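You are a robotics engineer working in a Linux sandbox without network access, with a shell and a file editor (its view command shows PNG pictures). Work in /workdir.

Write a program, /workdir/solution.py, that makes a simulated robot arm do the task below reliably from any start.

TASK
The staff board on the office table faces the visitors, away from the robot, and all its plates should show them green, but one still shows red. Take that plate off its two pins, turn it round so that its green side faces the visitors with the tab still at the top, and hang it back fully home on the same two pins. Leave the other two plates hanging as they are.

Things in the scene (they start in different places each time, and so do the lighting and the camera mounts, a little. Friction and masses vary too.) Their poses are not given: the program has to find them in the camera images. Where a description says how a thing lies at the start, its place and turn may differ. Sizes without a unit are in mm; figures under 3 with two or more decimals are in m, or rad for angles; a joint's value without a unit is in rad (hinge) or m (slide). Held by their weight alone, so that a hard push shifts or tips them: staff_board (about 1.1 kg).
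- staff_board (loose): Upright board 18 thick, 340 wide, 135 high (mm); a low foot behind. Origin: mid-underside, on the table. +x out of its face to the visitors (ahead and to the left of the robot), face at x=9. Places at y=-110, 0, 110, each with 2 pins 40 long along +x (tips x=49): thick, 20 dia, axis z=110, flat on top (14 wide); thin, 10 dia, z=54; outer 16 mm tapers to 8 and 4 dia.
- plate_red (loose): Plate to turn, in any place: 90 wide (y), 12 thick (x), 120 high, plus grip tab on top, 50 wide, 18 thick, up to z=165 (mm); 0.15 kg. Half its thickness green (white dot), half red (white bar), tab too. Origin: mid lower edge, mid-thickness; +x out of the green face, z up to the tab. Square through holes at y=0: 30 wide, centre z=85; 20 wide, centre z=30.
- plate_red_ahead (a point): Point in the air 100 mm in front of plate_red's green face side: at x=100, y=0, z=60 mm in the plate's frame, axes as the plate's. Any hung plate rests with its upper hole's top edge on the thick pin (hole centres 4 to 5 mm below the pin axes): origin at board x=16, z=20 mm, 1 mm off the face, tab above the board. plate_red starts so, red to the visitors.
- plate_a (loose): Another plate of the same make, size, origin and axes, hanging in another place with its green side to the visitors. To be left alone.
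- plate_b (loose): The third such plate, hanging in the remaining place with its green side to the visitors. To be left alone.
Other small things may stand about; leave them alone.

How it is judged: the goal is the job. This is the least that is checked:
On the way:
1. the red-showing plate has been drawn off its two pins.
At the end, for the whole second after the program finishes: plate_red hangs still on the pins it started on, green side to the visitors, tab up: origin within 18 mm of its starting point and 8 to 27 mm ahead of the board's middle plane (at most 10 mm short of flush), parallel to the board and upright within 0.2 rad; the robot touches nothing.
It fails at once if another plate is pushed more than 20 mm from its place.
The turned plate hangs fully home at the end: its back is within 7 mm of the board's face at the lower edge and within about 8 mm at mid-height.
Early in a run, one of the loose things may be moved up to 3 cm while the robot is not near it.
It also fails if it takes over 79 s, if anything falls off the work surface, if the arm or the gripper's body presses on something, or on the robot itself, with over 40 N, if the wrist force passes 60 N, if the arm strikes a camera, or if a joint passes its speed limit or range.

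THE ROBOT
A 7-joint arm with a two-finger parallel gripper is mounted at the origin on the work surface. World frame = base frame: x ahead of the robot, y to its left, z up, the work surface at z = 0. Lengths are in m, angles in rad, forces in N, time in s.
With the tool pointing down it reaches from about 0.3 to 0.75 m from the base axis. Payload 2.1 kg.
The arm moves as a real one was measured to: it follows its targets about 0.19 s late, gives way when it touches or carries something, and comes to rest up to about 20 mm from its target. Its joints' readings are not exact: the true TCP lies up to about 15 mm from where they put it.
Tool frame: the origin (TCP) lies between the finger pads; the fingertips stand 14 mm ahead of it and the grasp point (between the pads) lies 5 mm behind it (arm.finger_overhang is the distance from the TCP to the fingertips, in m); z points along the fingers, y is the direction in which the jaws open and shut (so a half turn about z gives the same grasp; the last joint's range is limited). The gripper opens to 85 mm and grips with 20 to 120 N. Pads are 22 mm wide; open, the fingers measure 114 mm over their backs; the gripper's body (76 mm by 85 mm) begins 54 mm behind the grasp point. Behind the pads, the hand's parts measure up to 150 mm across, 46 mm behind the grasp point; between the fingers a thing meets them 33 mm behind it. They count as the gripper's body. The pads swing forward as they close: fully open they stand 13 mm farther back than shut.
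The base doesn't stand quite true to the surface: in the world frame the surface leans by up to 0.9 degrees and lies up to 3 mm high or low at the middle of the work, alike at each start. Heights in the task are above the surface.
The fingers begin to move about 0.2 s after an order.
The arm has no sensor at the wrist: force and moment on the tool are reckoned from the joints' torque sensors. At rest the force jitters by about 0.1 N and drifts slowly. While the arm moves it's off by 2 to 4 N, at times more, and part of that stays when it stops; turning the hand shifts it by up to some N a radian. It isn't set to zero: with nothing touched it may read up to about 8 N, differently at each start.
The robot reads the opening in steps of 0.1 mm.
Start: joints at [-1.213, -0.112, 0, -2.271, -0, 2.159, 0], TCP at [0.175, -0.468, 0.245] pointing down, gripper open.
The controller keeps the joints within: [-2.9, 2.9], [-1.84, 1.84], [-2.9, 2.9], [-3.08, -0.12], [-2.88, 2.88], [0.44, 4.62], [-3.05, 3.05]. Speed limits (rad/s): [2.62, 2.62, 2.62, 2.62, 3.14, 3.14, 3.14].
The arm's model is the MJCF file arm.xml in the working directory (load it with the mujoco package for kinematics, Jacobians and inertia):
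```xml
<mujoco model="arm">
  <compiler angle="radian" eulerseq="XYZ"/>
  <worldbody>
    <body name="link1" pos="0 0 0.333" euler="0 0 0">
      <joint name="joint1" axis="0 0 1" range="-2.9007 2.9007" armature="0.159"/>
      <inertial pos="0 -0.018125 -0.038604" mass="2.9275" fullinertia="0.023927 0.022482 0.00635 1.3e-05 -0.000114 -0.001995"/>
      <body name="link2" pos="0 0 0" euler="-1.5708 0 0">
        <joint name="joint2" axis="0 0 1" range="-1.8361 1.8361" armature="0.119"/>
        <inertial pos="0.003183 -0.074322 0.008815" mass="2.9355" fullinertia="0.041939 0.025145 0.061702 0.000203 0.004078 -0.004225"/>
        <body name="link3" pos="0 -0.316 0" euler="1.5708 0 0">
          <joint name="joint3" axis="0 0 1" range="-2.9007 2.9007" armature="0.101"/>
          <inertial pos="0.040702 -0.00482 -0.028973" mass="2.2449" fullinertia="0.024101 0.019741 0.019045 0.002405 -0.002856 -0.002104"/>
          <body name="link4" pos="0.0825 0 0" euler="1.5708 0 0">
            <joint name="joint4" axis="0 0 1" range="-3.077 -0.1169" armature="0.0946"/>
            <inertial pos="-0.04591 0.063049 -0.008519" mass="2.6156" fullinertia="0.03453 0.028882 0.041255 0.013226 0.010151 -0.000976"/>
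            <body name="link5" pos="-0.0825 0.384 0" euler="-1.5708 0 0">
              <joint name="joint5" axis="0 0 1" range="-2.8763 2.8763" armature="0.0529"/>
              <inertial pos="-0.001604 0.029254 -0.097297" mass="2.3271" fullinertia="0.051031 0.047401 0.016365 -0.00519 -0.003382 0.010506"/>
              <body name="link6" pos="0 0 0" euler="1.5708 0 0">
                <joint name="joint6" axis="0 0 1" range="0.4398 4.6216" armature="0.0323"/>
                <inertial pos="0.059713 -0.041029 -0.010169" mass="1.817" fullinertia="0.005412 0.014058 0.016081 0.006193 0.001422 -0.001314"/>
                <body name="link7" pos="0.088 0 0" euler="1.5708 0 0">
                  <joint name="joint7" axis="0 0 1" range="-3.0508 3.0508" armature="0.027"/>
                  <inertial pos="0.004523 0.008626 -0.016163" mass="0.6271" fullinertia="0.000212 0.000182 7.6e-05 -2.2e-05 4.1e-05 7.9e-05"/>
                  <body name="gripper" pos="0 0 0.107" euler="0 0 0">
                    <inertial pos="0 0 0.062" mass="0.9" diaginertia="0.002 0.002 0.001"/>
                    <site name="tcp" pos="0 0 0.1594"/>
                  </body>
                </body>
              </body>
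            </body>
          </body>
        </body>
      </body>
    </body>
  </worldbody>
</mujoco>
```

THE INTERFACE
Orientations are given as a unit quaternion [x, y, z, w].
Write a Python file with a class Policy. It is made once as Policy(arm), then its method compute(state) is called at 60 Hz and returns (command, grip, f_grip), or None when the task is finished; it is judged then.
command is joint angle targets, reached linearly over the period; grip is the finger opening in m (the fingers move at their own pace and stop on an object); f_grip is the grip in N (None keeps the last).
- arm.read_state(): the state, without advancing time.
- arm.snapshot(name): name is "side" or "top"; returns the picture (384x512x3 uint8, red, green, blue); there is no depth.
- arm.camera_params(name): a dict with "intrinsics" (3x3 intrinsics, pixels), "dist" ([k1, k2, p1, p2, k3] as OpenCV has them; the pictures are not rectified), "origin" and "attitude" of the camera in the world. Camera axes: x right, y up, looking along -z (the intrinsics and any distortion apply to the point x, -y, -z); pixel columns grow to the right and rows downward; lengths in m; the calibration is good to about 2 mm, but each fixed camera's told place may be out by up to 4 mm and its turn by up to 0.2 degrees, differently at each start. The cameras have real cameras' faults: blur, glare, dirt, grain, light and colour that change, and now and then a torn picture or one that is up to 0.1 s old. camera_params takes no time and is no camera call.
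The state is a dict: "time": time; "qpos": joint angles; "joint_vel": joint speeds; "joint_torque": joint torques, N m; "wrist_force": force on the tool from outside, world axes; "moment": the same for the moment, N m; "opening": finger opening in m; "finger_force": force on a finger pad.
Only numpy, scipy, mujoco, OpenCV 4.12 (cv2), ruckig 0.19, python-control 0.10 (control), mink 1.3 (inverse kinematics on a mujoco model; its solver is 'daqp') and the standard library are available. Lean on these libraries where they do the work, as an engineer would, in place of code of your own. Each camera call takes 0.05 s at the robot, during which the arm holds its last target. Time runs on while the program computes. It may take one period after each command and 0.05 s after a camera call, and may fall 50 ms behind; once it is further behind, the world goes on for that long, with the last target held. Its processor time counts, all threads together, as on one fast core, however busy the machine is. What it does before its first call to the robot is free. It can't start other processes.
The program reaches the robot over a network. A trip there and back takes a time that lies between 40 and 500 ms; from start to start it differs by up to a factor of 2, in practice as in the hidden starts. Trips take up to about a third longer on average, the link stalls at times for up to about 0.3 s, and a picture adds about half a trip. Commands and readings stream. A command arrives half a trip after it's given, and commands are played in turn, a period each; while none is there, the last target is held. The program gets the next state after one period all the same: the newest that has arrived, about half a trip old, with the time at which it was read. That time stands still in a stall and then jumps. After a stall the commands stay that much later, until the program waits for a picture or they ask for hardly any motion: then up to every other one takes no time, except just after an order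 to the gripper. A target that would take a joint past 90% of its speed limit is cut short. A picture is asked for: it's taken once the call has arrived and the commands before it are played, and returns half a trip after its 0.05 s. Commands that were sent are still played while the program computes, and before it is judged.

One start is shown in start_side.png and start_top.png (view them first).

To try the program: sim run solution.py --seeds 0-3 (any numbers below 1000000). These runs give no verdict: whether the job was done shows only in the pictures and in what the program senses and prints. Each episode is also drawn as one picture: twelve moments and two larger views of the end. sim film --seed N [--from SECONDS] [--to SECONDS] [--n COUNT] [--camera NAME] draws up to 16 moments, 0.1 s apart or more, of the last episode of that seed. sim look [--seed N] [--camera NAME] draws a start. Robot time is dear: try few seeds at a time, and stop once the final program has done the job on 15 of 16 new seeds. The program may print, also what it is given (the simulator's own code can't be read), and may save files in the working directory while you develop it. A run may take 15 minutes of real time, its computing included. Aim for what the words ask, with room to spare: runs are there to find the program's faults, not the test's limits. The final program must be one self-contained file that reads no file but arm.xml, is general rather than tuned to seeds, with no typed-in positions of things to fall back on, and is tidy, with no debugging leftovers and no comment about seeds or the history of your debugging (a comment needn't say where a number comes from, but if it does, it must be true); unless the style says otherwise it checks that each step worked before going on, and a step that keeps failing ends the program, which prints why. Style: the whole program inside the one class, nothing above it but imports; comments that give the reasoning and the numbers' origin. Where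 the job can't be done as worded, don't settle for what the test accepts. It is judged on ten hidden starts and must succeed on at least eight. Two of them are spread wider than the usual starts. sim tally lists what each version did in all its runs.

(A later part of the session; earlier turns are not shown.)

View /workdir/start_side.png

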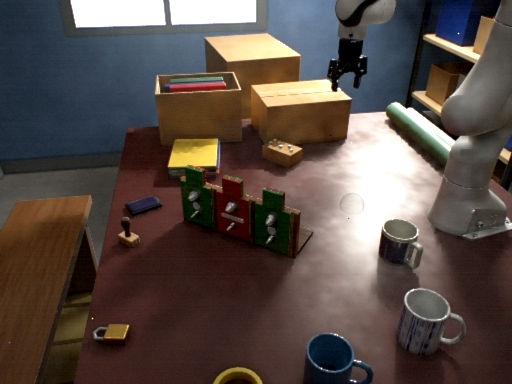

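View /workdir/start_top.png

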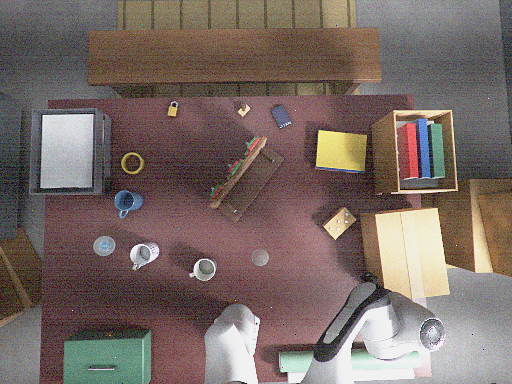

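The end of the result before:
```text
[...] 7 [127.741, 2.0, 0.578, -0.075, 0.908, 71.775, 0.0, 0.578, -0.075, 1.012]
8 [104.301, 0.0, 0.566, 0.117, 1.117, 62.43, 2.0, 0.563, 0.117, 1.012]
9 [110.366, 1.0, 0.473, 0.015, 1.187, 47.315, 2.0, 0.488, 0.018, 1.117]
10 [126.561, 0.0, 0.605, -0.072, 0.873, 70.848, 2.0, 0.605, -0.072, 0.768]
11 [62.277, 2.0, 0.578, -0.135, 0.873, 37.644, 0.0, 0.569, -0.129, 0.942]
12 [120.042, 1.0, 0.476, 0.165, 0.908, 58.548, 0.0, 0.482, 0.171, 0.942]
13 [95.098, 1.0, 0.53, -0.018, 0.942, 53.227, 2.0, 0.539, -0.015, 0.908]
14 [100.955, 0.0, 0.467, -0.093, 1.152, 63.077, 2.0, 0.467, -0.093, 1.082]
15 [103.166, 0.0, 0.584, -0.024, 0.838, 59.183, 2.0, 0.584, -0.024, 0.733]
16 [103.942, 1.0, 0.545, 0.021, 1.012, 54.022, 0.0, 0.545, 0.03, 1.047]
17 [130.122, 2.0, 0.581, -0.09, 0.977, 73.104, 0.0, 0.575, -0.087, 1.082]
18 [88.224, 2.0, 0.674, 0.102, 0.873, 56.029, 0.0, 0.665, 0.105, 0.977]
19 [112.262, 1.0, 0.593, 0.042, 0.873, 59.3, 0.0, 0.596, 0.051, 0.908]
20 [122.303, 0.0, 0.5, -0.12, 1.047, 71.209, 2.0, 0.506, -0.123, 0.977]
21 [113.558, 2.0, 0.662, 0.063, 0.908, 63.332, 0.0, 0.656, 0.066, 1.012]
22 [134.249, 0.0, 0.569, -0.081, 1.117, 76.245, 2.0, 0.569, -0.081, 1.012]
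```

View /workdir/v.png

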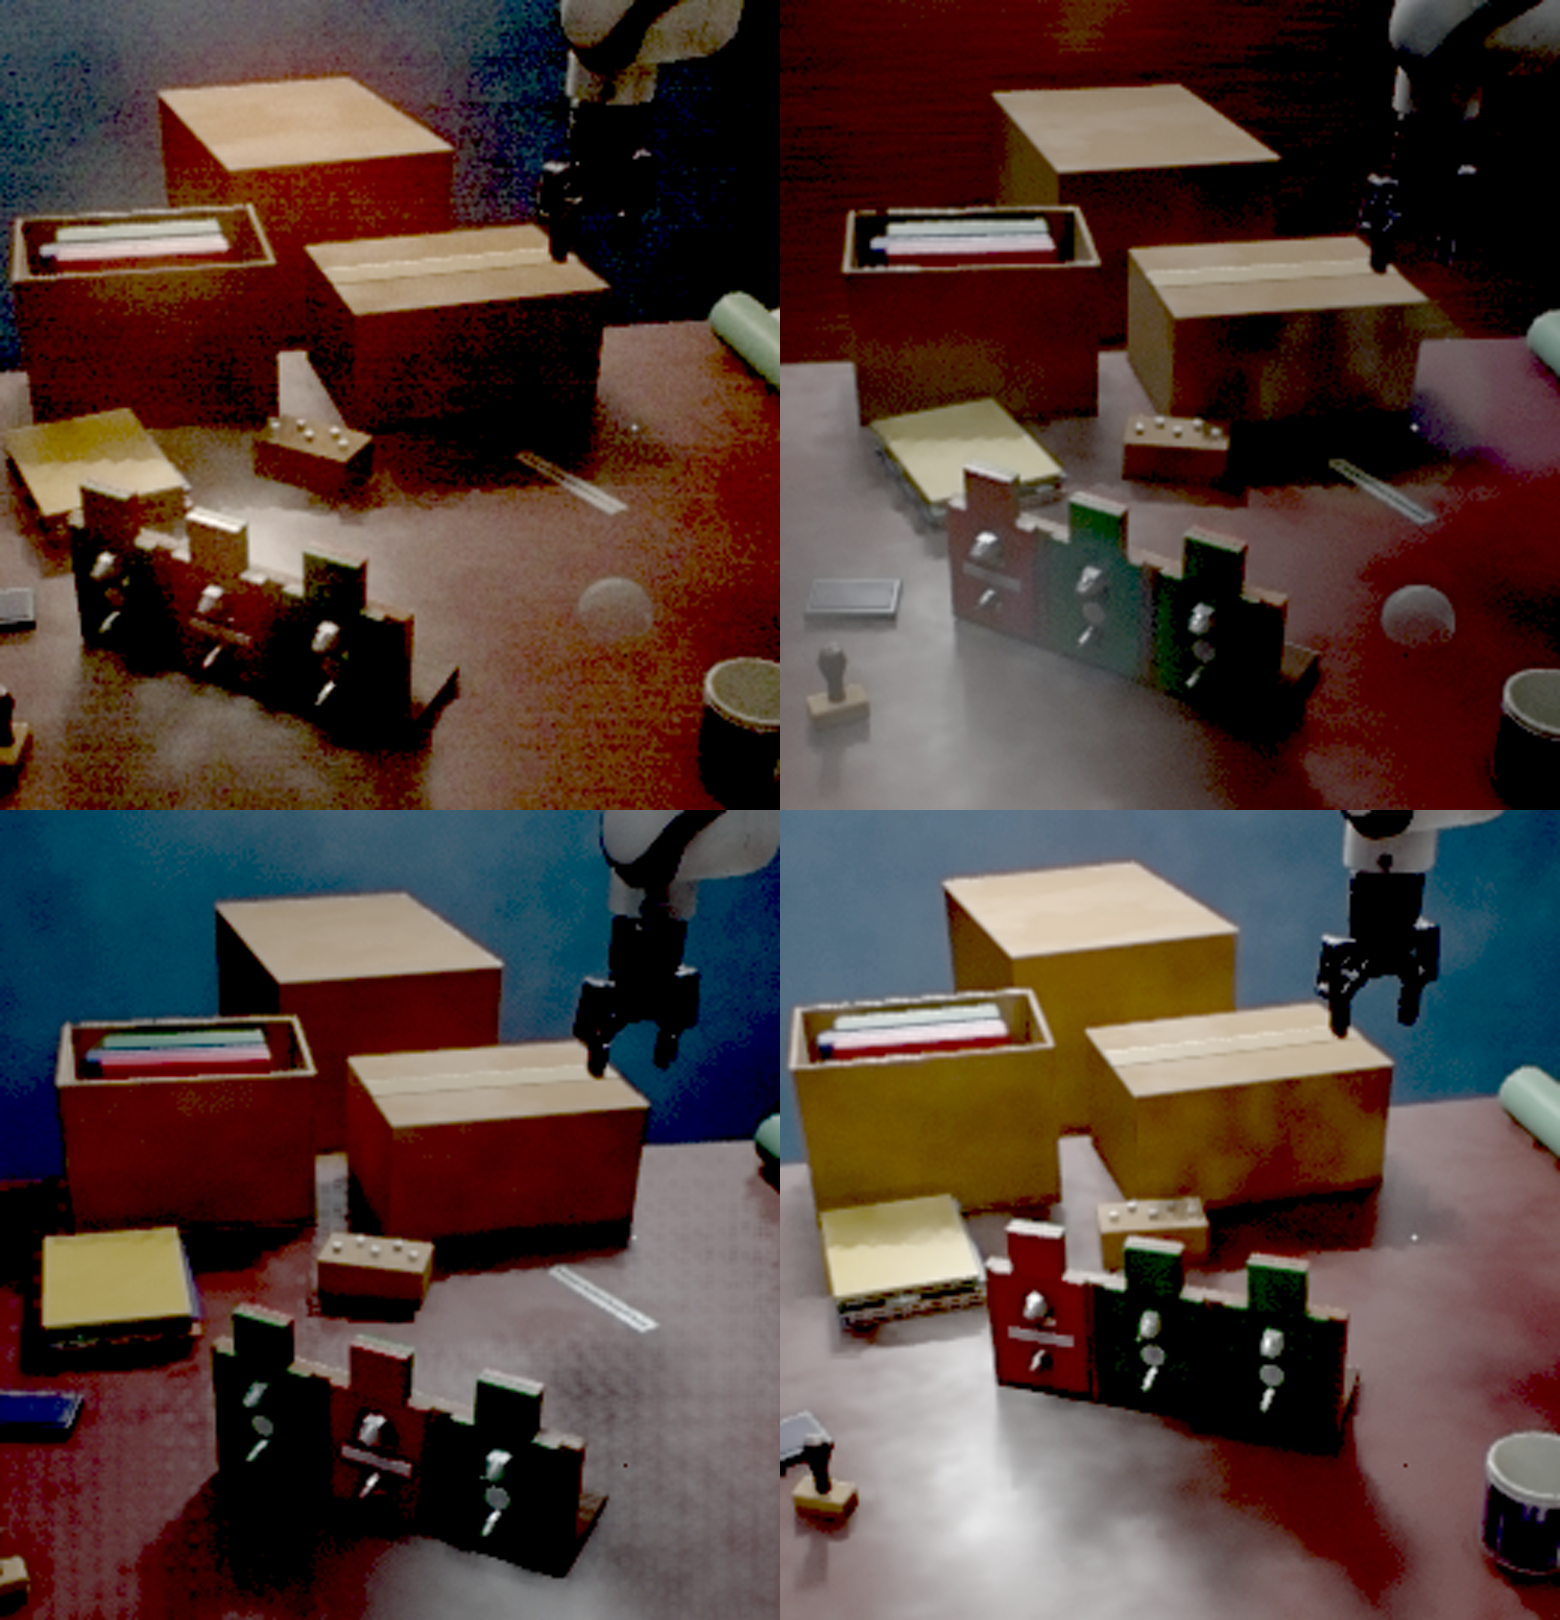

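```bash
cd /workdir; sed '/^if __name__/,$d' vis.py > exp1.py; cat >> exp1.py <<'E'
import mujoco,pickle
class Policy(V):
    def __init__(s,arm):
        s.arm=arm; s.m=mujoco.MjModel.from_xml_path('arm.xml'); s.d=mujoco.MjData(s.m)
        s.cp={n:arm.camera_params(n) for n in('side','top')}; s.setcam(s.cp)
        s.g=s.run(); s.log=[]; s.shots=[]; s.I=np.zeros(7); s.grip=.085
    def fk(s,q):
        s.d.qpos[:]=q; mujoco.mj_kinematics(s.m,s.d); mujoco.mj_comPos(s.m,s.d)
        return s.d.site_xpos[0].copy(),s.d.site_xmat[0].reshape(3,3).copy()
    def ik(s,p,R):
        q=s.q.copy();J=np.zeros((6,7))
        for _ in range(3):
            a,b=s.fk(q); mujoco.mj_jacSite(s.m,s.d,J[:3],J[3:],0)
            q+=np.linalg.pinv(J)@np.r_[p-a,Rot.from_matrix(R@b.T).as_rotvec()]
        return q
    def move(s,p,R,T):
        a,b=s.fk(s.q); w=Rot.from_matrix(R@b.T).as_rotvec(); n=int(T*60)
        for i in range(1,n+1):
            u=i/n;u=u*u*(3-2*u); s.q=s.ik(a+u*(p-a),Rot.from_rotvec(u*w).as_matrix()@b); yield
    def wait(s,T,k=0):
        for i in range(int(T*60)):
            s.I+=k/60*(s.q-s.st['qpos']); yield
    def shot(s,tag):
        s.shots.append((tag,s.st,{n:s.arm.snapshot(n) for n in('side','top')}))
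        print(tag,s.st['time'],np.round(1e3*(s.fk(s.st['qpos'])[0]-s.fk(s.q)[0]),1),np.round(1e3*(s.st['qpos']-s.q),1),np.round(1e3*s.I,1))
    def run(s):
        s.q=s.st['qpos'].copy(); s.shot('start')
        _,red,x,y,yaw=max(s.coarse(s.shots[0][2]['top'].astype(np.float32)))
        B=Rot.from_euler('z',yaw).as_matrix(); p=np.array([x,y,.25])+B[:,1]*s.PLACES[red]; R=B@np.diag([1,-1,-1])
        a,b=s.fk(s.q)
        yield from s.move(a+[0.05,0,.05],b,.8)
        yield from s.move(p,Rot.from_rotvec(-.7*B[:,1]).as_matrix()@R,2.5)
        yield from s.wait(1); s.shot('tilt')
        yield from s.move(p,R,1.5)
        yield from s.wait(1); s.shot('hover')
        yield from s.wait(3,1.2); s.shot('hover2')
        for dv in (B[:,0]*.06,B[:,1]*.01,B[:,2]*.01):
            yield from s.move(p+dv,R,2);yield from s.wait(1)
            yield from s.move(p,R,2);yield from s.wait(1)
        s.grip=.05
        for k in (1,2):
            yield from s.move(p,Rot.from_euler('z',-k*np.pi/2).as_matrix()@R,1.3);yield from s.wait(1); s.shot('turn')
        pickle.dump(dict(cam=s.cp,log=s.log,shots=s.shots,B=B),open('d/e_%.5f.pkl'%s.cp['side']['origin'][0],'wb'))
    def compute(s,st):
        s.st=st
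        try: next(s.g)
        except StopIteration: return None
        s.log.append((st,s.q.copy(),s.I.copy()))
        return s.q+s.I,s.grip,40
E
sim run exp1.py --seeds 2-3; ls d pics | grep -v look; python -c "import matplotlib"
```

```text
seed 2: ran (39.58 s, 0.24 s of it while the program computed)
  peaks (forces smoothed over 0.04 s; joint_speed as a share of its limit): {'wrist_N': 0.82, 'joint_speed': 0.55}
  printed:
    start 0.0 [0. 0. 0.] [0. 0. 0. 0. 0. 0. 0.] [0. 0. 0. 0. 0. 0. 0.]
    tilt 5.3083 [-7.5 -1.1 -9.7] [  2.1  -6.9  -0.6 -24.8 -23.1  20.6  16.7] [0. 0. 0. 0. 0. 0. 0.]
    hover 8.725 [-4.2  3.2 -7.4] [-15.4  -8.9  12.2 -33.1  16.4  24.4 -20.6] [0. 0. 0. 0. 0. 0. 0.]
    hover2 12.6583 [ 0.6 -0.4  0.3] [ 1.6  2.2 -1.3  4.3 -1.5 -2.6  2.3] [ 16.2   8.5 -13.3  31.9 -15.4 -23.2  19.3]
    turn 33.8833 [ 0.5 -5.   1.2] [ -0.   18.8   3.6  34.2 -33.7 -33.8   8.8] [ 16.2   8.5 -13.3  31.9 -15.4 -23.2  19.3]
    turn 37.2 [ 0.9 -4.3  3.1] [ -0.9  15.8   4.4  33.9 -32.7 -32.9   8.7] [ 16.2   8.5 -13.3  31.9 -15.4 -23.2  19.3]
seed 3: ran (37.58 s, 0.24 s of it while the program computed)
  peaks (forces smoothed over 0.04 s; joint_speed as a share of its limit): {'wrist_N': 0.82, 'joint_speed': 0.56}
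  printed:
    start 0.0 [0. 0. 0.] [0. 0. 0. 0. 0. 0. 0.] [0. 0. 0. 0. 0. 0. 0.]
    tilt 5.0583 [-7.4 -2.7 -9.7] [  0.9  -4.4   1.6 -21.1 -24.4  20.5  16.9] [0. 0. 0. 0. 0. 0. 0.]
    hover 8.1667 [-4.7  0.9 -7.5] [ -2.6  -6.9  -1.9 -28.7  18.5  23.7 -24.3] [0. 0. 0. 0. 0. 0. 0.]
    hover2 11.775 [ 0.2 -0.   0. ] [ 0.   0.8  0.   1.1 -0.3 -0.6  0.4] [  5.2   7.6   3.   29.2 -18.9 -23.5  26. ]
    turn 32.6833 [ 3.5 -1.1  3.1] [ 22.2  15.6 -14.4  28.1 -30.2 -24.1  14.6] [  5.2   7.6   3.   29.2 -18.9 -23.5  26. ]
    turn 35.5917 [ 3.5 -1.3  2.9] [ 22.3  16.1 -14.3  28.1 -32.1 -24.1  15.2] [  5.2   7.6   3.   29.2 -18.9 -23.5  26. ]
seed 2 drawn, picture: /workdir/pics/film_6_2.png
seed 3 drawn, picture: /workdir/pics/film_6_3.png
2 run
d:
e_0.67624.pkl
e_0.69191.pkl
g_0.67624.pkl
g_0.69191.pkl
g_0.69618.pkl
g_0.69665.pkl

pics:
film_6_2.png
film_6_3.png
```

```bash
cd /workdir; cat > an1.py <<'E'
import pickle,glob,cv2,numpy as np,mujoco
import matplotlib; matplotlib.use('Agg'); import matplotlib.pyplot as P
rows=[]
for f in sorted(glob.glob('d/e_*')):
    d=pickle.load(open(f,'rb'))
    rows.append(np.hstack([(255*(d['shots'][i][2]['side'][20:220,170:370]/255)**.6).astype(np.uint8) for i in(1,3,4)]))
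    rows.append(np.hstack([d['shots'][i][2]['top'][40:240,150:350] for i in(1,3,4)]))
cv2.imwrite('v.png',cv2.resize(np.vstack(rows)[...,::-1],None,fx=2.5,fy=2.5,interpolation=cv2.INTER_CUBIC))
L=d['log'];t=np.array([l[0]['time'] for l in L]);q=np.array([l[0]['qpos'] for l in L]);c=np.array([l[1]+l[2] for l in L])
fig,a=P.subplots(9,2,figsize=(18,18));k=t>7
for j in range(7):
    k=(t>7)&(t<32);a[j,0].plot(t[k],q[k,j],t[k],c[k,j]);a[j,1].plot(t[k],(c-q)[k,j]);a[j,1].grid()
a[7,0].plot(t[k],np.array([l[0]['wrist_force'] for l in L])[k]@d['B']);a[7,1].plot(t[k],np.array([l[0]['moment'] for l in L])[k]@d['B'])
T=np.array([l[0]['joint_torque'] for l in L])[k];a[8,0].plot(t[k],T-T[200]);a[8,1].plot(t[1:],np.diff(t).clip(0,.4))
P.tight_layout();P.savefig('v2.png')
E
python an1.py
```

View /workdir/v.png

View /workdir/v2.png

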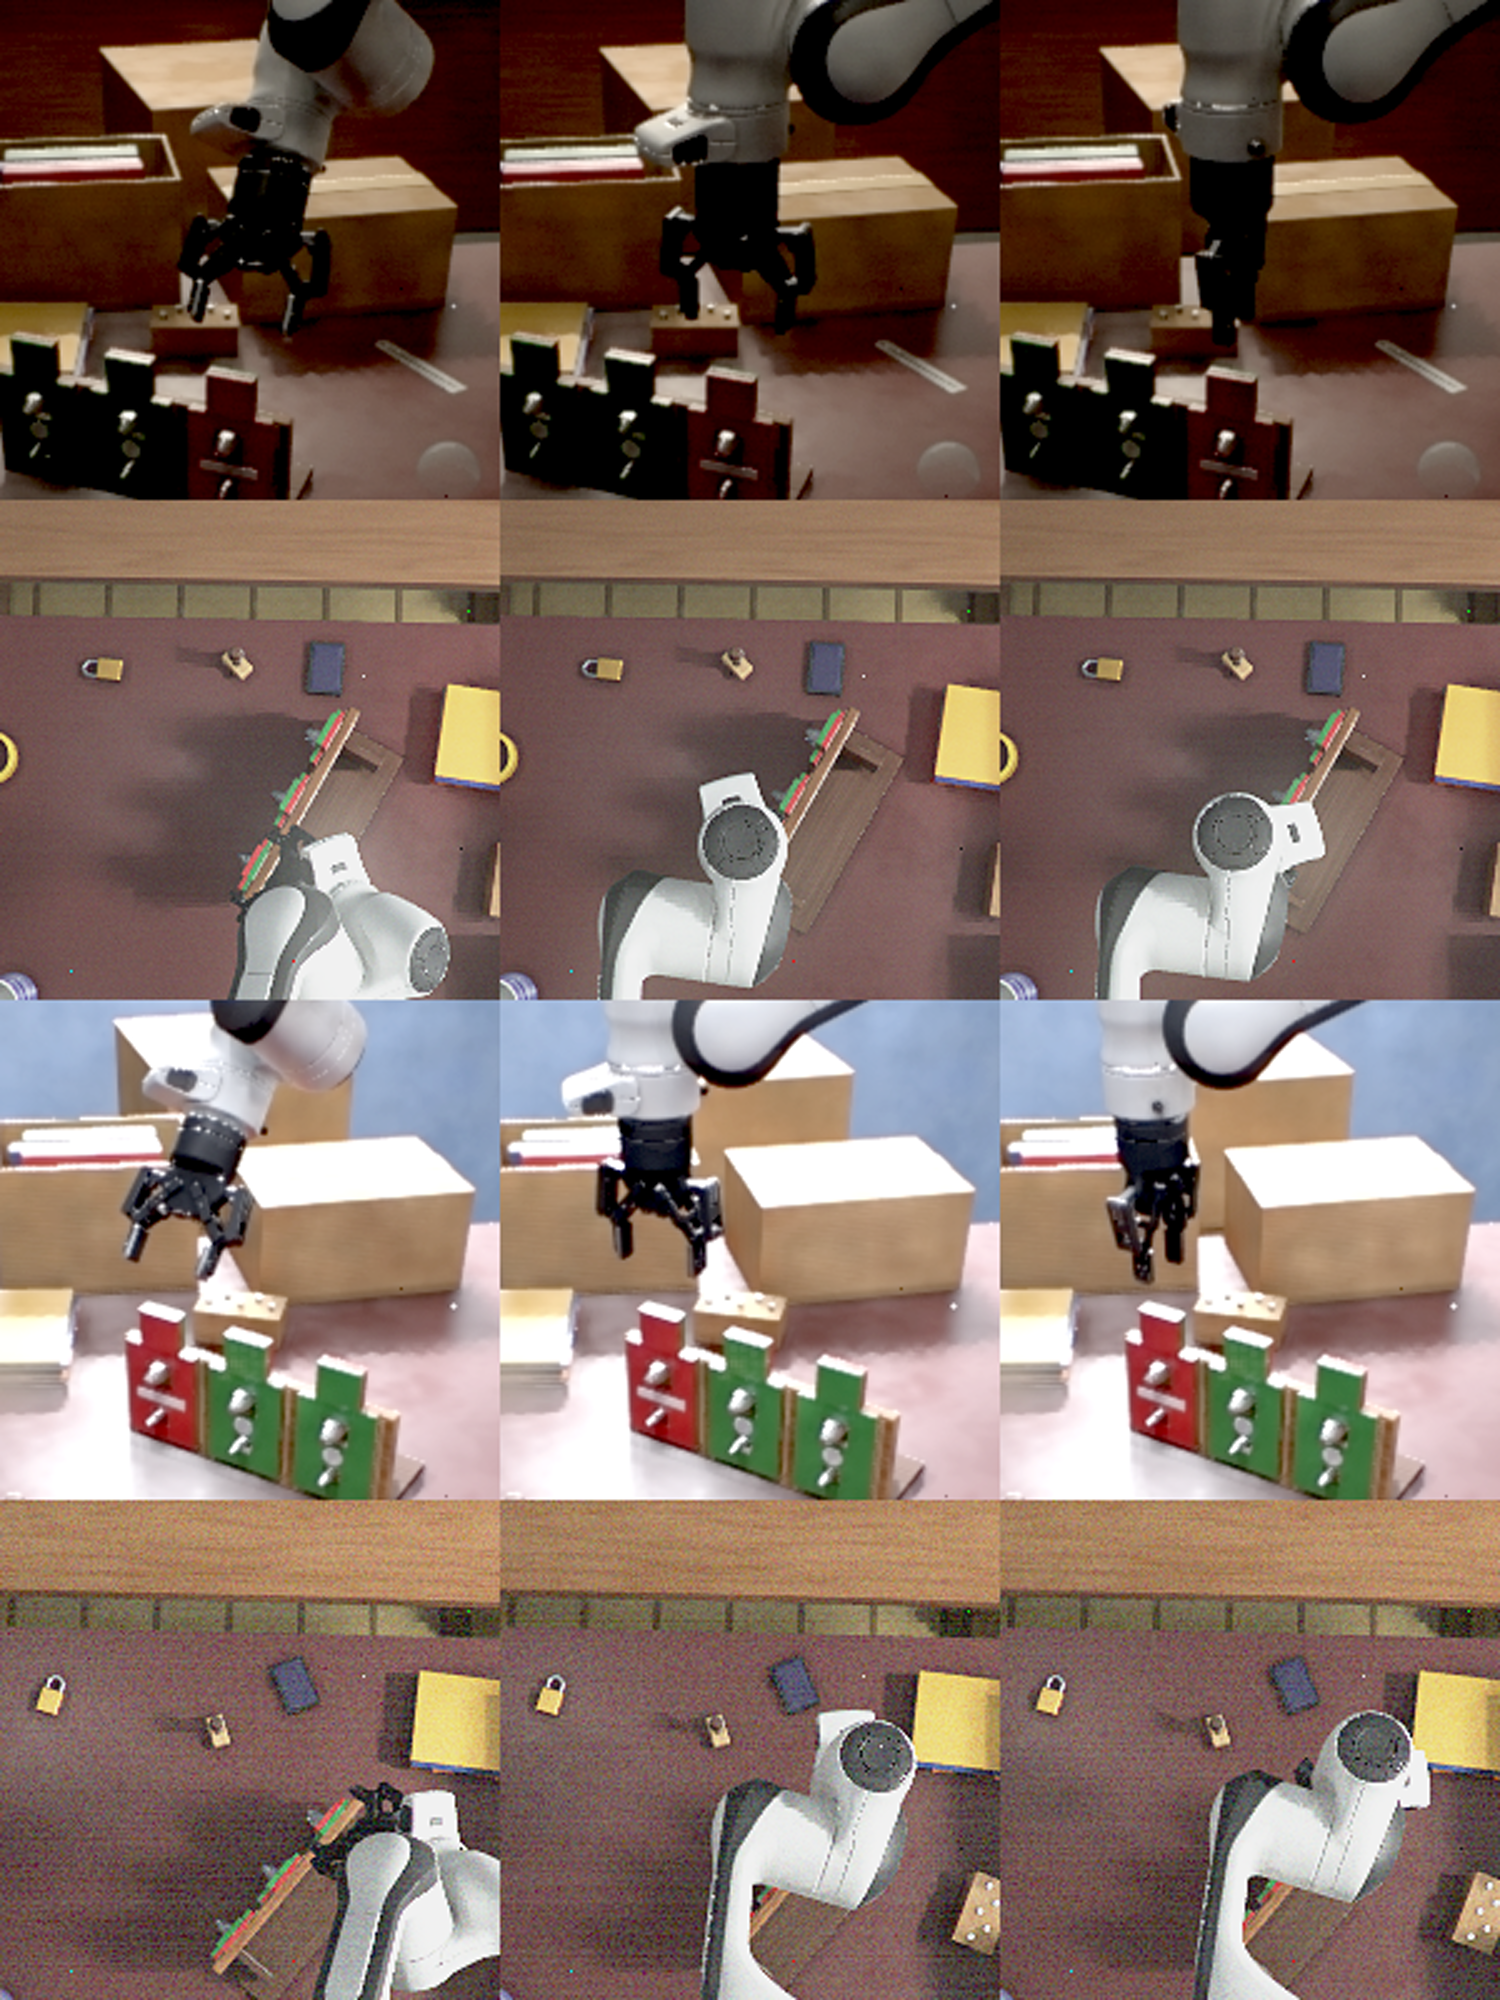

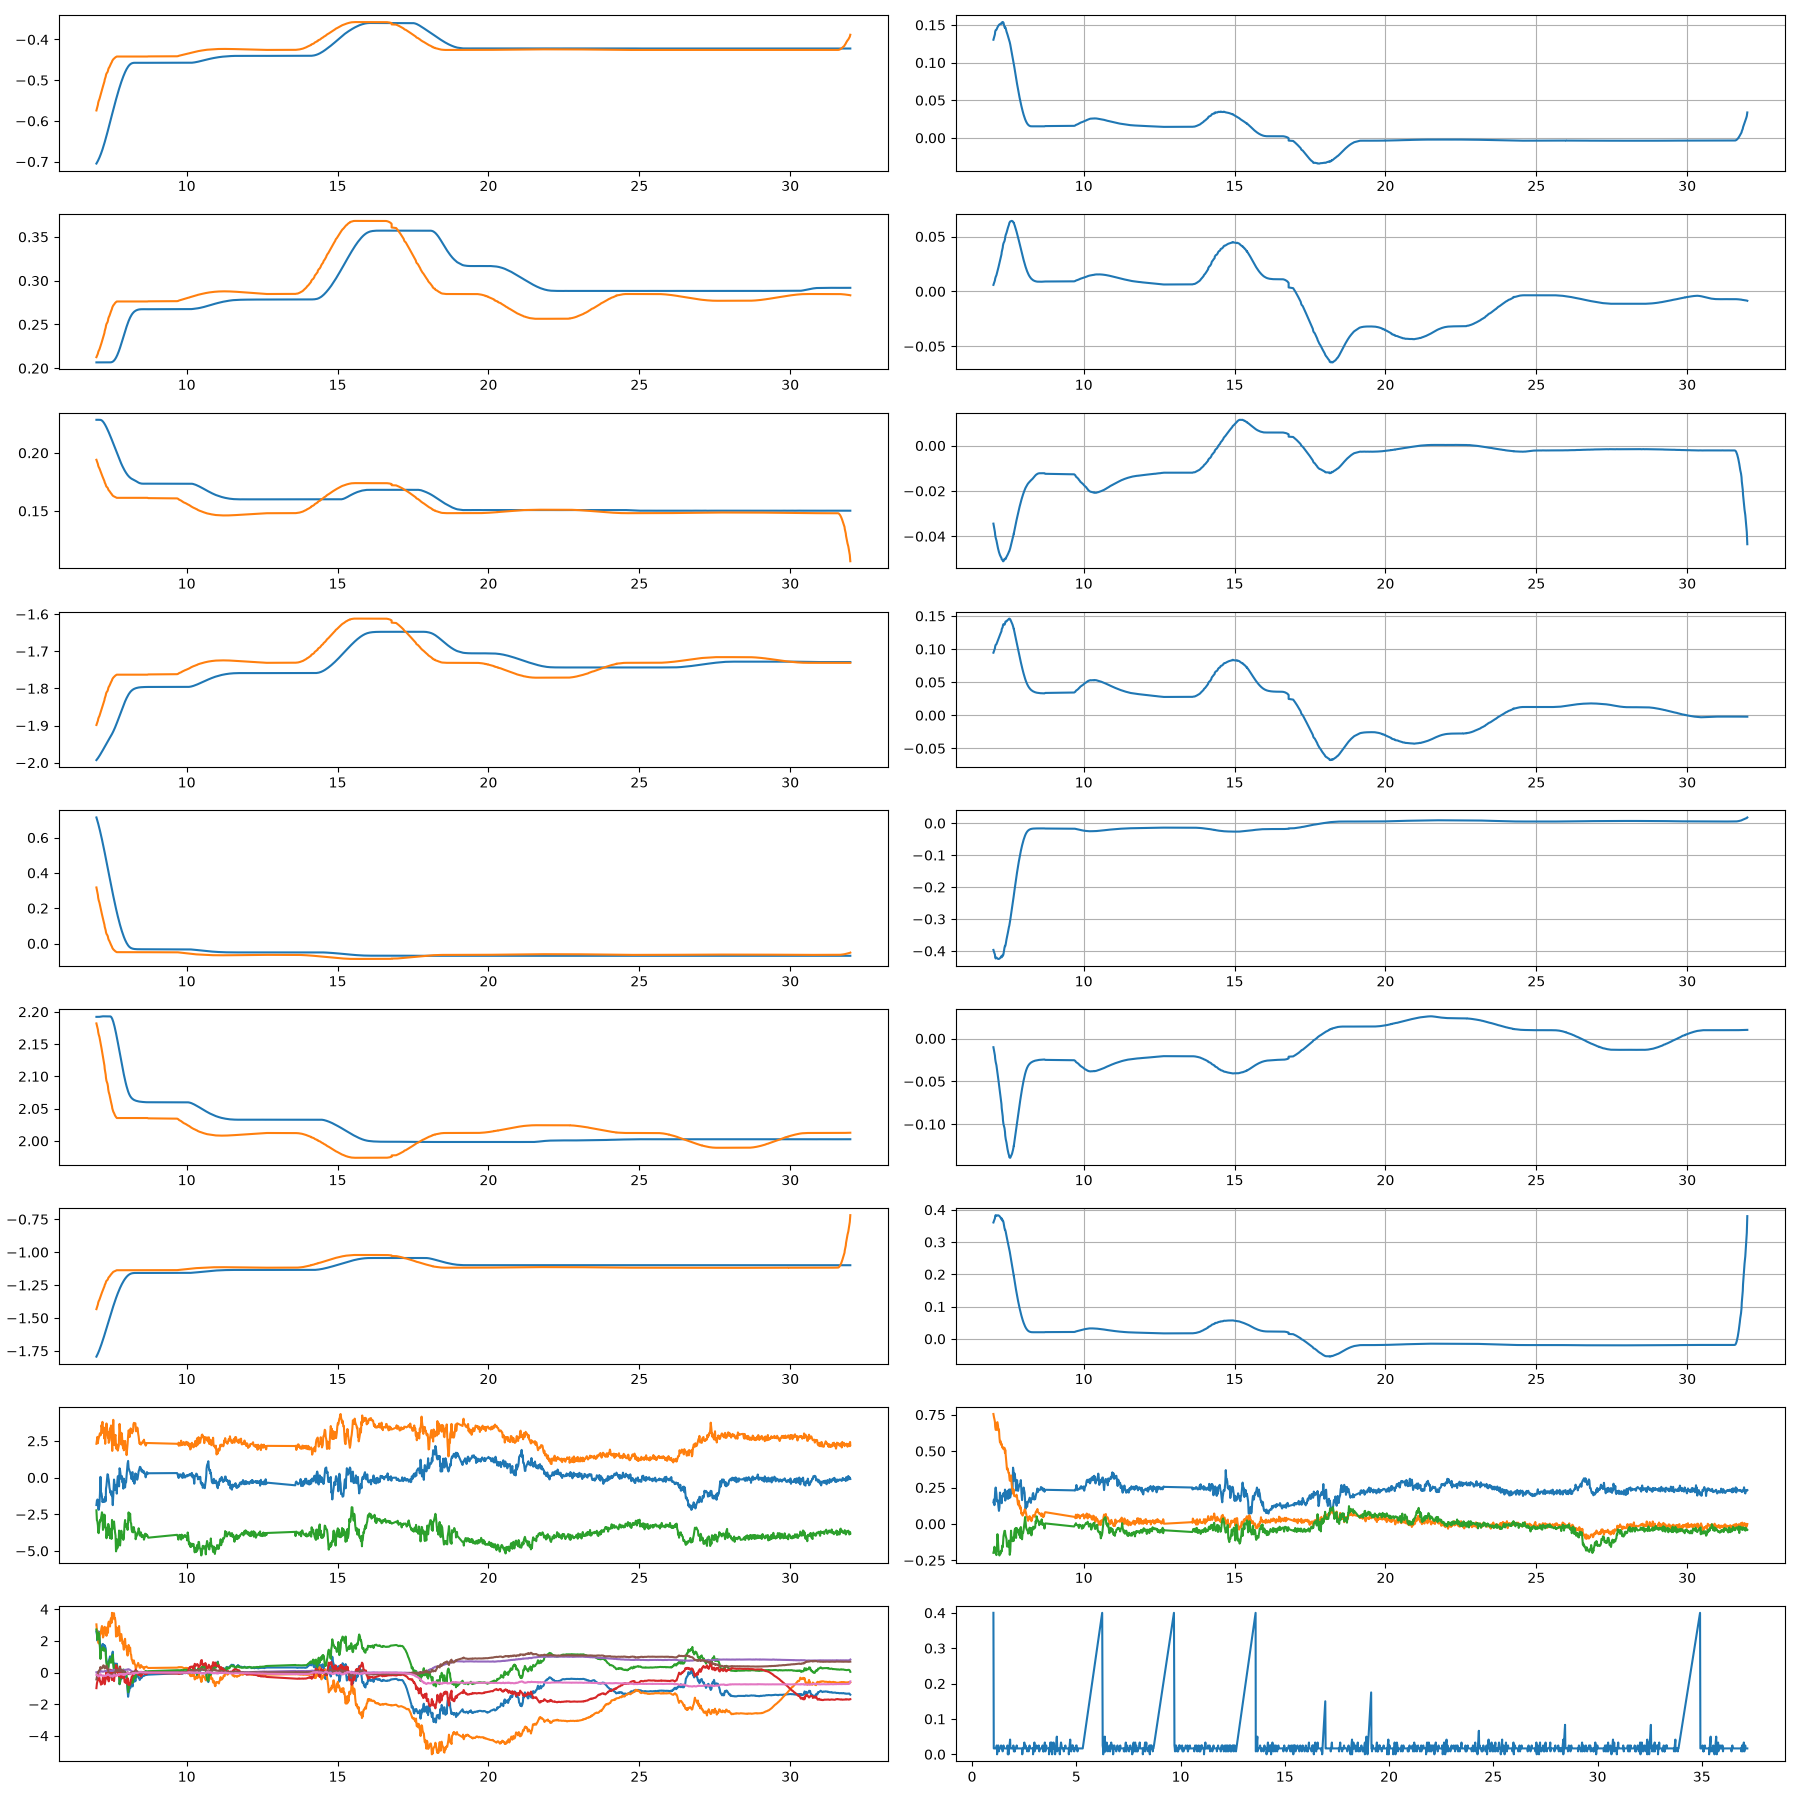

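```bash
cd /workdir; cat > an2.py <<'E'
import pickle,glob,numpy as np,mujoco
from scipy.ndimage import gaussian_filter1d as G
np.set_printoptions(suppress=True,linewidth=170,precision=2)
import matplotlib; matplotlib.use('Agg'); import matplotlib.pyplot as P
m=mujoco.MjModel.from_xml_path('arm.xml');D=mujoco.MjData(m)
fig,ax=P.subplots(7,2,figsize=(14,14))
for n,f in enumerate(sorted(glob.glob('d/e_*'))):
    d=pickle.load(open(f,'rb'));L=d['log']
    g=lambda k:np.array([l[0][k] for l in L])
    t,q,v,T=g('time'),g('qpos'),g('joint_vel'),g('joint_torque');c=np.array([l[1]+l[2] for l in L])
    Js=[];gr=[];acc=G(v,3,axis=0,order=1)*60;Ma=[]
    for a,b,e in zip(q,v,acc):
        D.qpos[:]=a;D.qvel[:]=b;mujoco.mj_forward(m,D);J=np.zeros((6,7));mujoco.mj_jacSite(m,D,J[:3],J[3:],0);J2=np.zeros((6,7));mujoco.mj_jacBody(m,D,J2[:3],J2[3:],8);Js.append((J,J2));gr.append(D.qfrc_bias.copy())
        r=np.zeros(7);mujoco.mj_mulM(m,D,r,e);Ma.append(r)
    Js=np.array(Js);y=T-gr;best=[]
    for w in(0,1):
      J=Js[:,w];A=np.einsum('nki,nkj->nij',J[:,:3],J[:,:3]);B=np.einsum('nki,nkj->nij',J[:,3:],J[:,3:])
      for lag in range(5,30):
        e=np.roll(c,lag,0)-q
        f_=lambda e:np.concatenate([e[:,:,None]*np.eye(7),A@e[...,None],B@e[...,None]],2)
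        X=np.concatenate([f_(e),f_(-v),np.tile(np.eye(7),(len(e),1,1))],2)
        k=(t>8.5)&(t<30)
        p,r,*_=np.linalg.lstsq(X[k].reshape(-1,25),y[k].ravel(),rcond=None);best.append((np.sqrt(r[0]/k.sum()/7),w,lag,p,X))
    for w in(0,1):
        b=min([b for b in best if b[1]==w],key=lambda b:b[0]);print(b[:4])
    b=min(best,key=lambda b:b[0]);u=b[4][...,:18]@b[3][:18]-np.array(Ma)
    for j in range(7):ax[j,n].plot(G(v,2,axis=0)[k,j],u[k,j],'.',ms=2);ax[j,n].grid()
P.tight_layout();P.savefig('v.png')
E
python an2.py
```

View /workdir/v.png

```text
(np.float64(0.18358275262895213), 0, 19, array([106.97,  45.3 , 174.5 ,  31.81,  39.34,  35.48,  20.28, 318.96, -12.83,   8.73,   7.  ,  12.2 ,  11.06,   1.22,  -8.52,   1.41,  19.41,   0.49,   0.37,  -0.33,
         0.35,   0.77,   0.07,   0.57,  -0.02]))
(np.float64(0.16210192625176986), 1, 20, array([  6.92,  21.81,  -9.33,  32.27,  37.  ,  26.8 ,  15.9 , 511.17,  -0.28,  -8.33,   4.68,  -8.68,   8.82,   2.77,  -5.27,   1.09,  28.61,   1.64,   0.18,   0.31,
         0.28,   0.05,   0.07,   0.31,   0.  ]))
(np.float64(0.2867517109747066), 0, 29, array([ 65.53,  66.13,  34.04,  14.07,  40.05,  38.12,  22.88, 232.17,  -9.84,   6.49,   8.89,   8.9 ,   1.93,  -5.65,  -0.64,   1.66, -17.02,  -0.38,  -0.95,  -3.23,
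        -0.68,   3.31,  -0.21,   1.07,  -0.04]))
(np.float64(0.28914963863772564), 1, 29, array([ 58.37,  48.93,  35.91,  21.51,  36.23,  26.8 ,  13.55, 263.02,   7.41,   9.22,   8.77,   8.72,   1.5 ,  -2.44,   2.37,   1.41, -26.  ,  -0.07,  -1.07,  -3.05,
        -0.81,   3.09,  -0.21,   0.91,  -0.03]))
```

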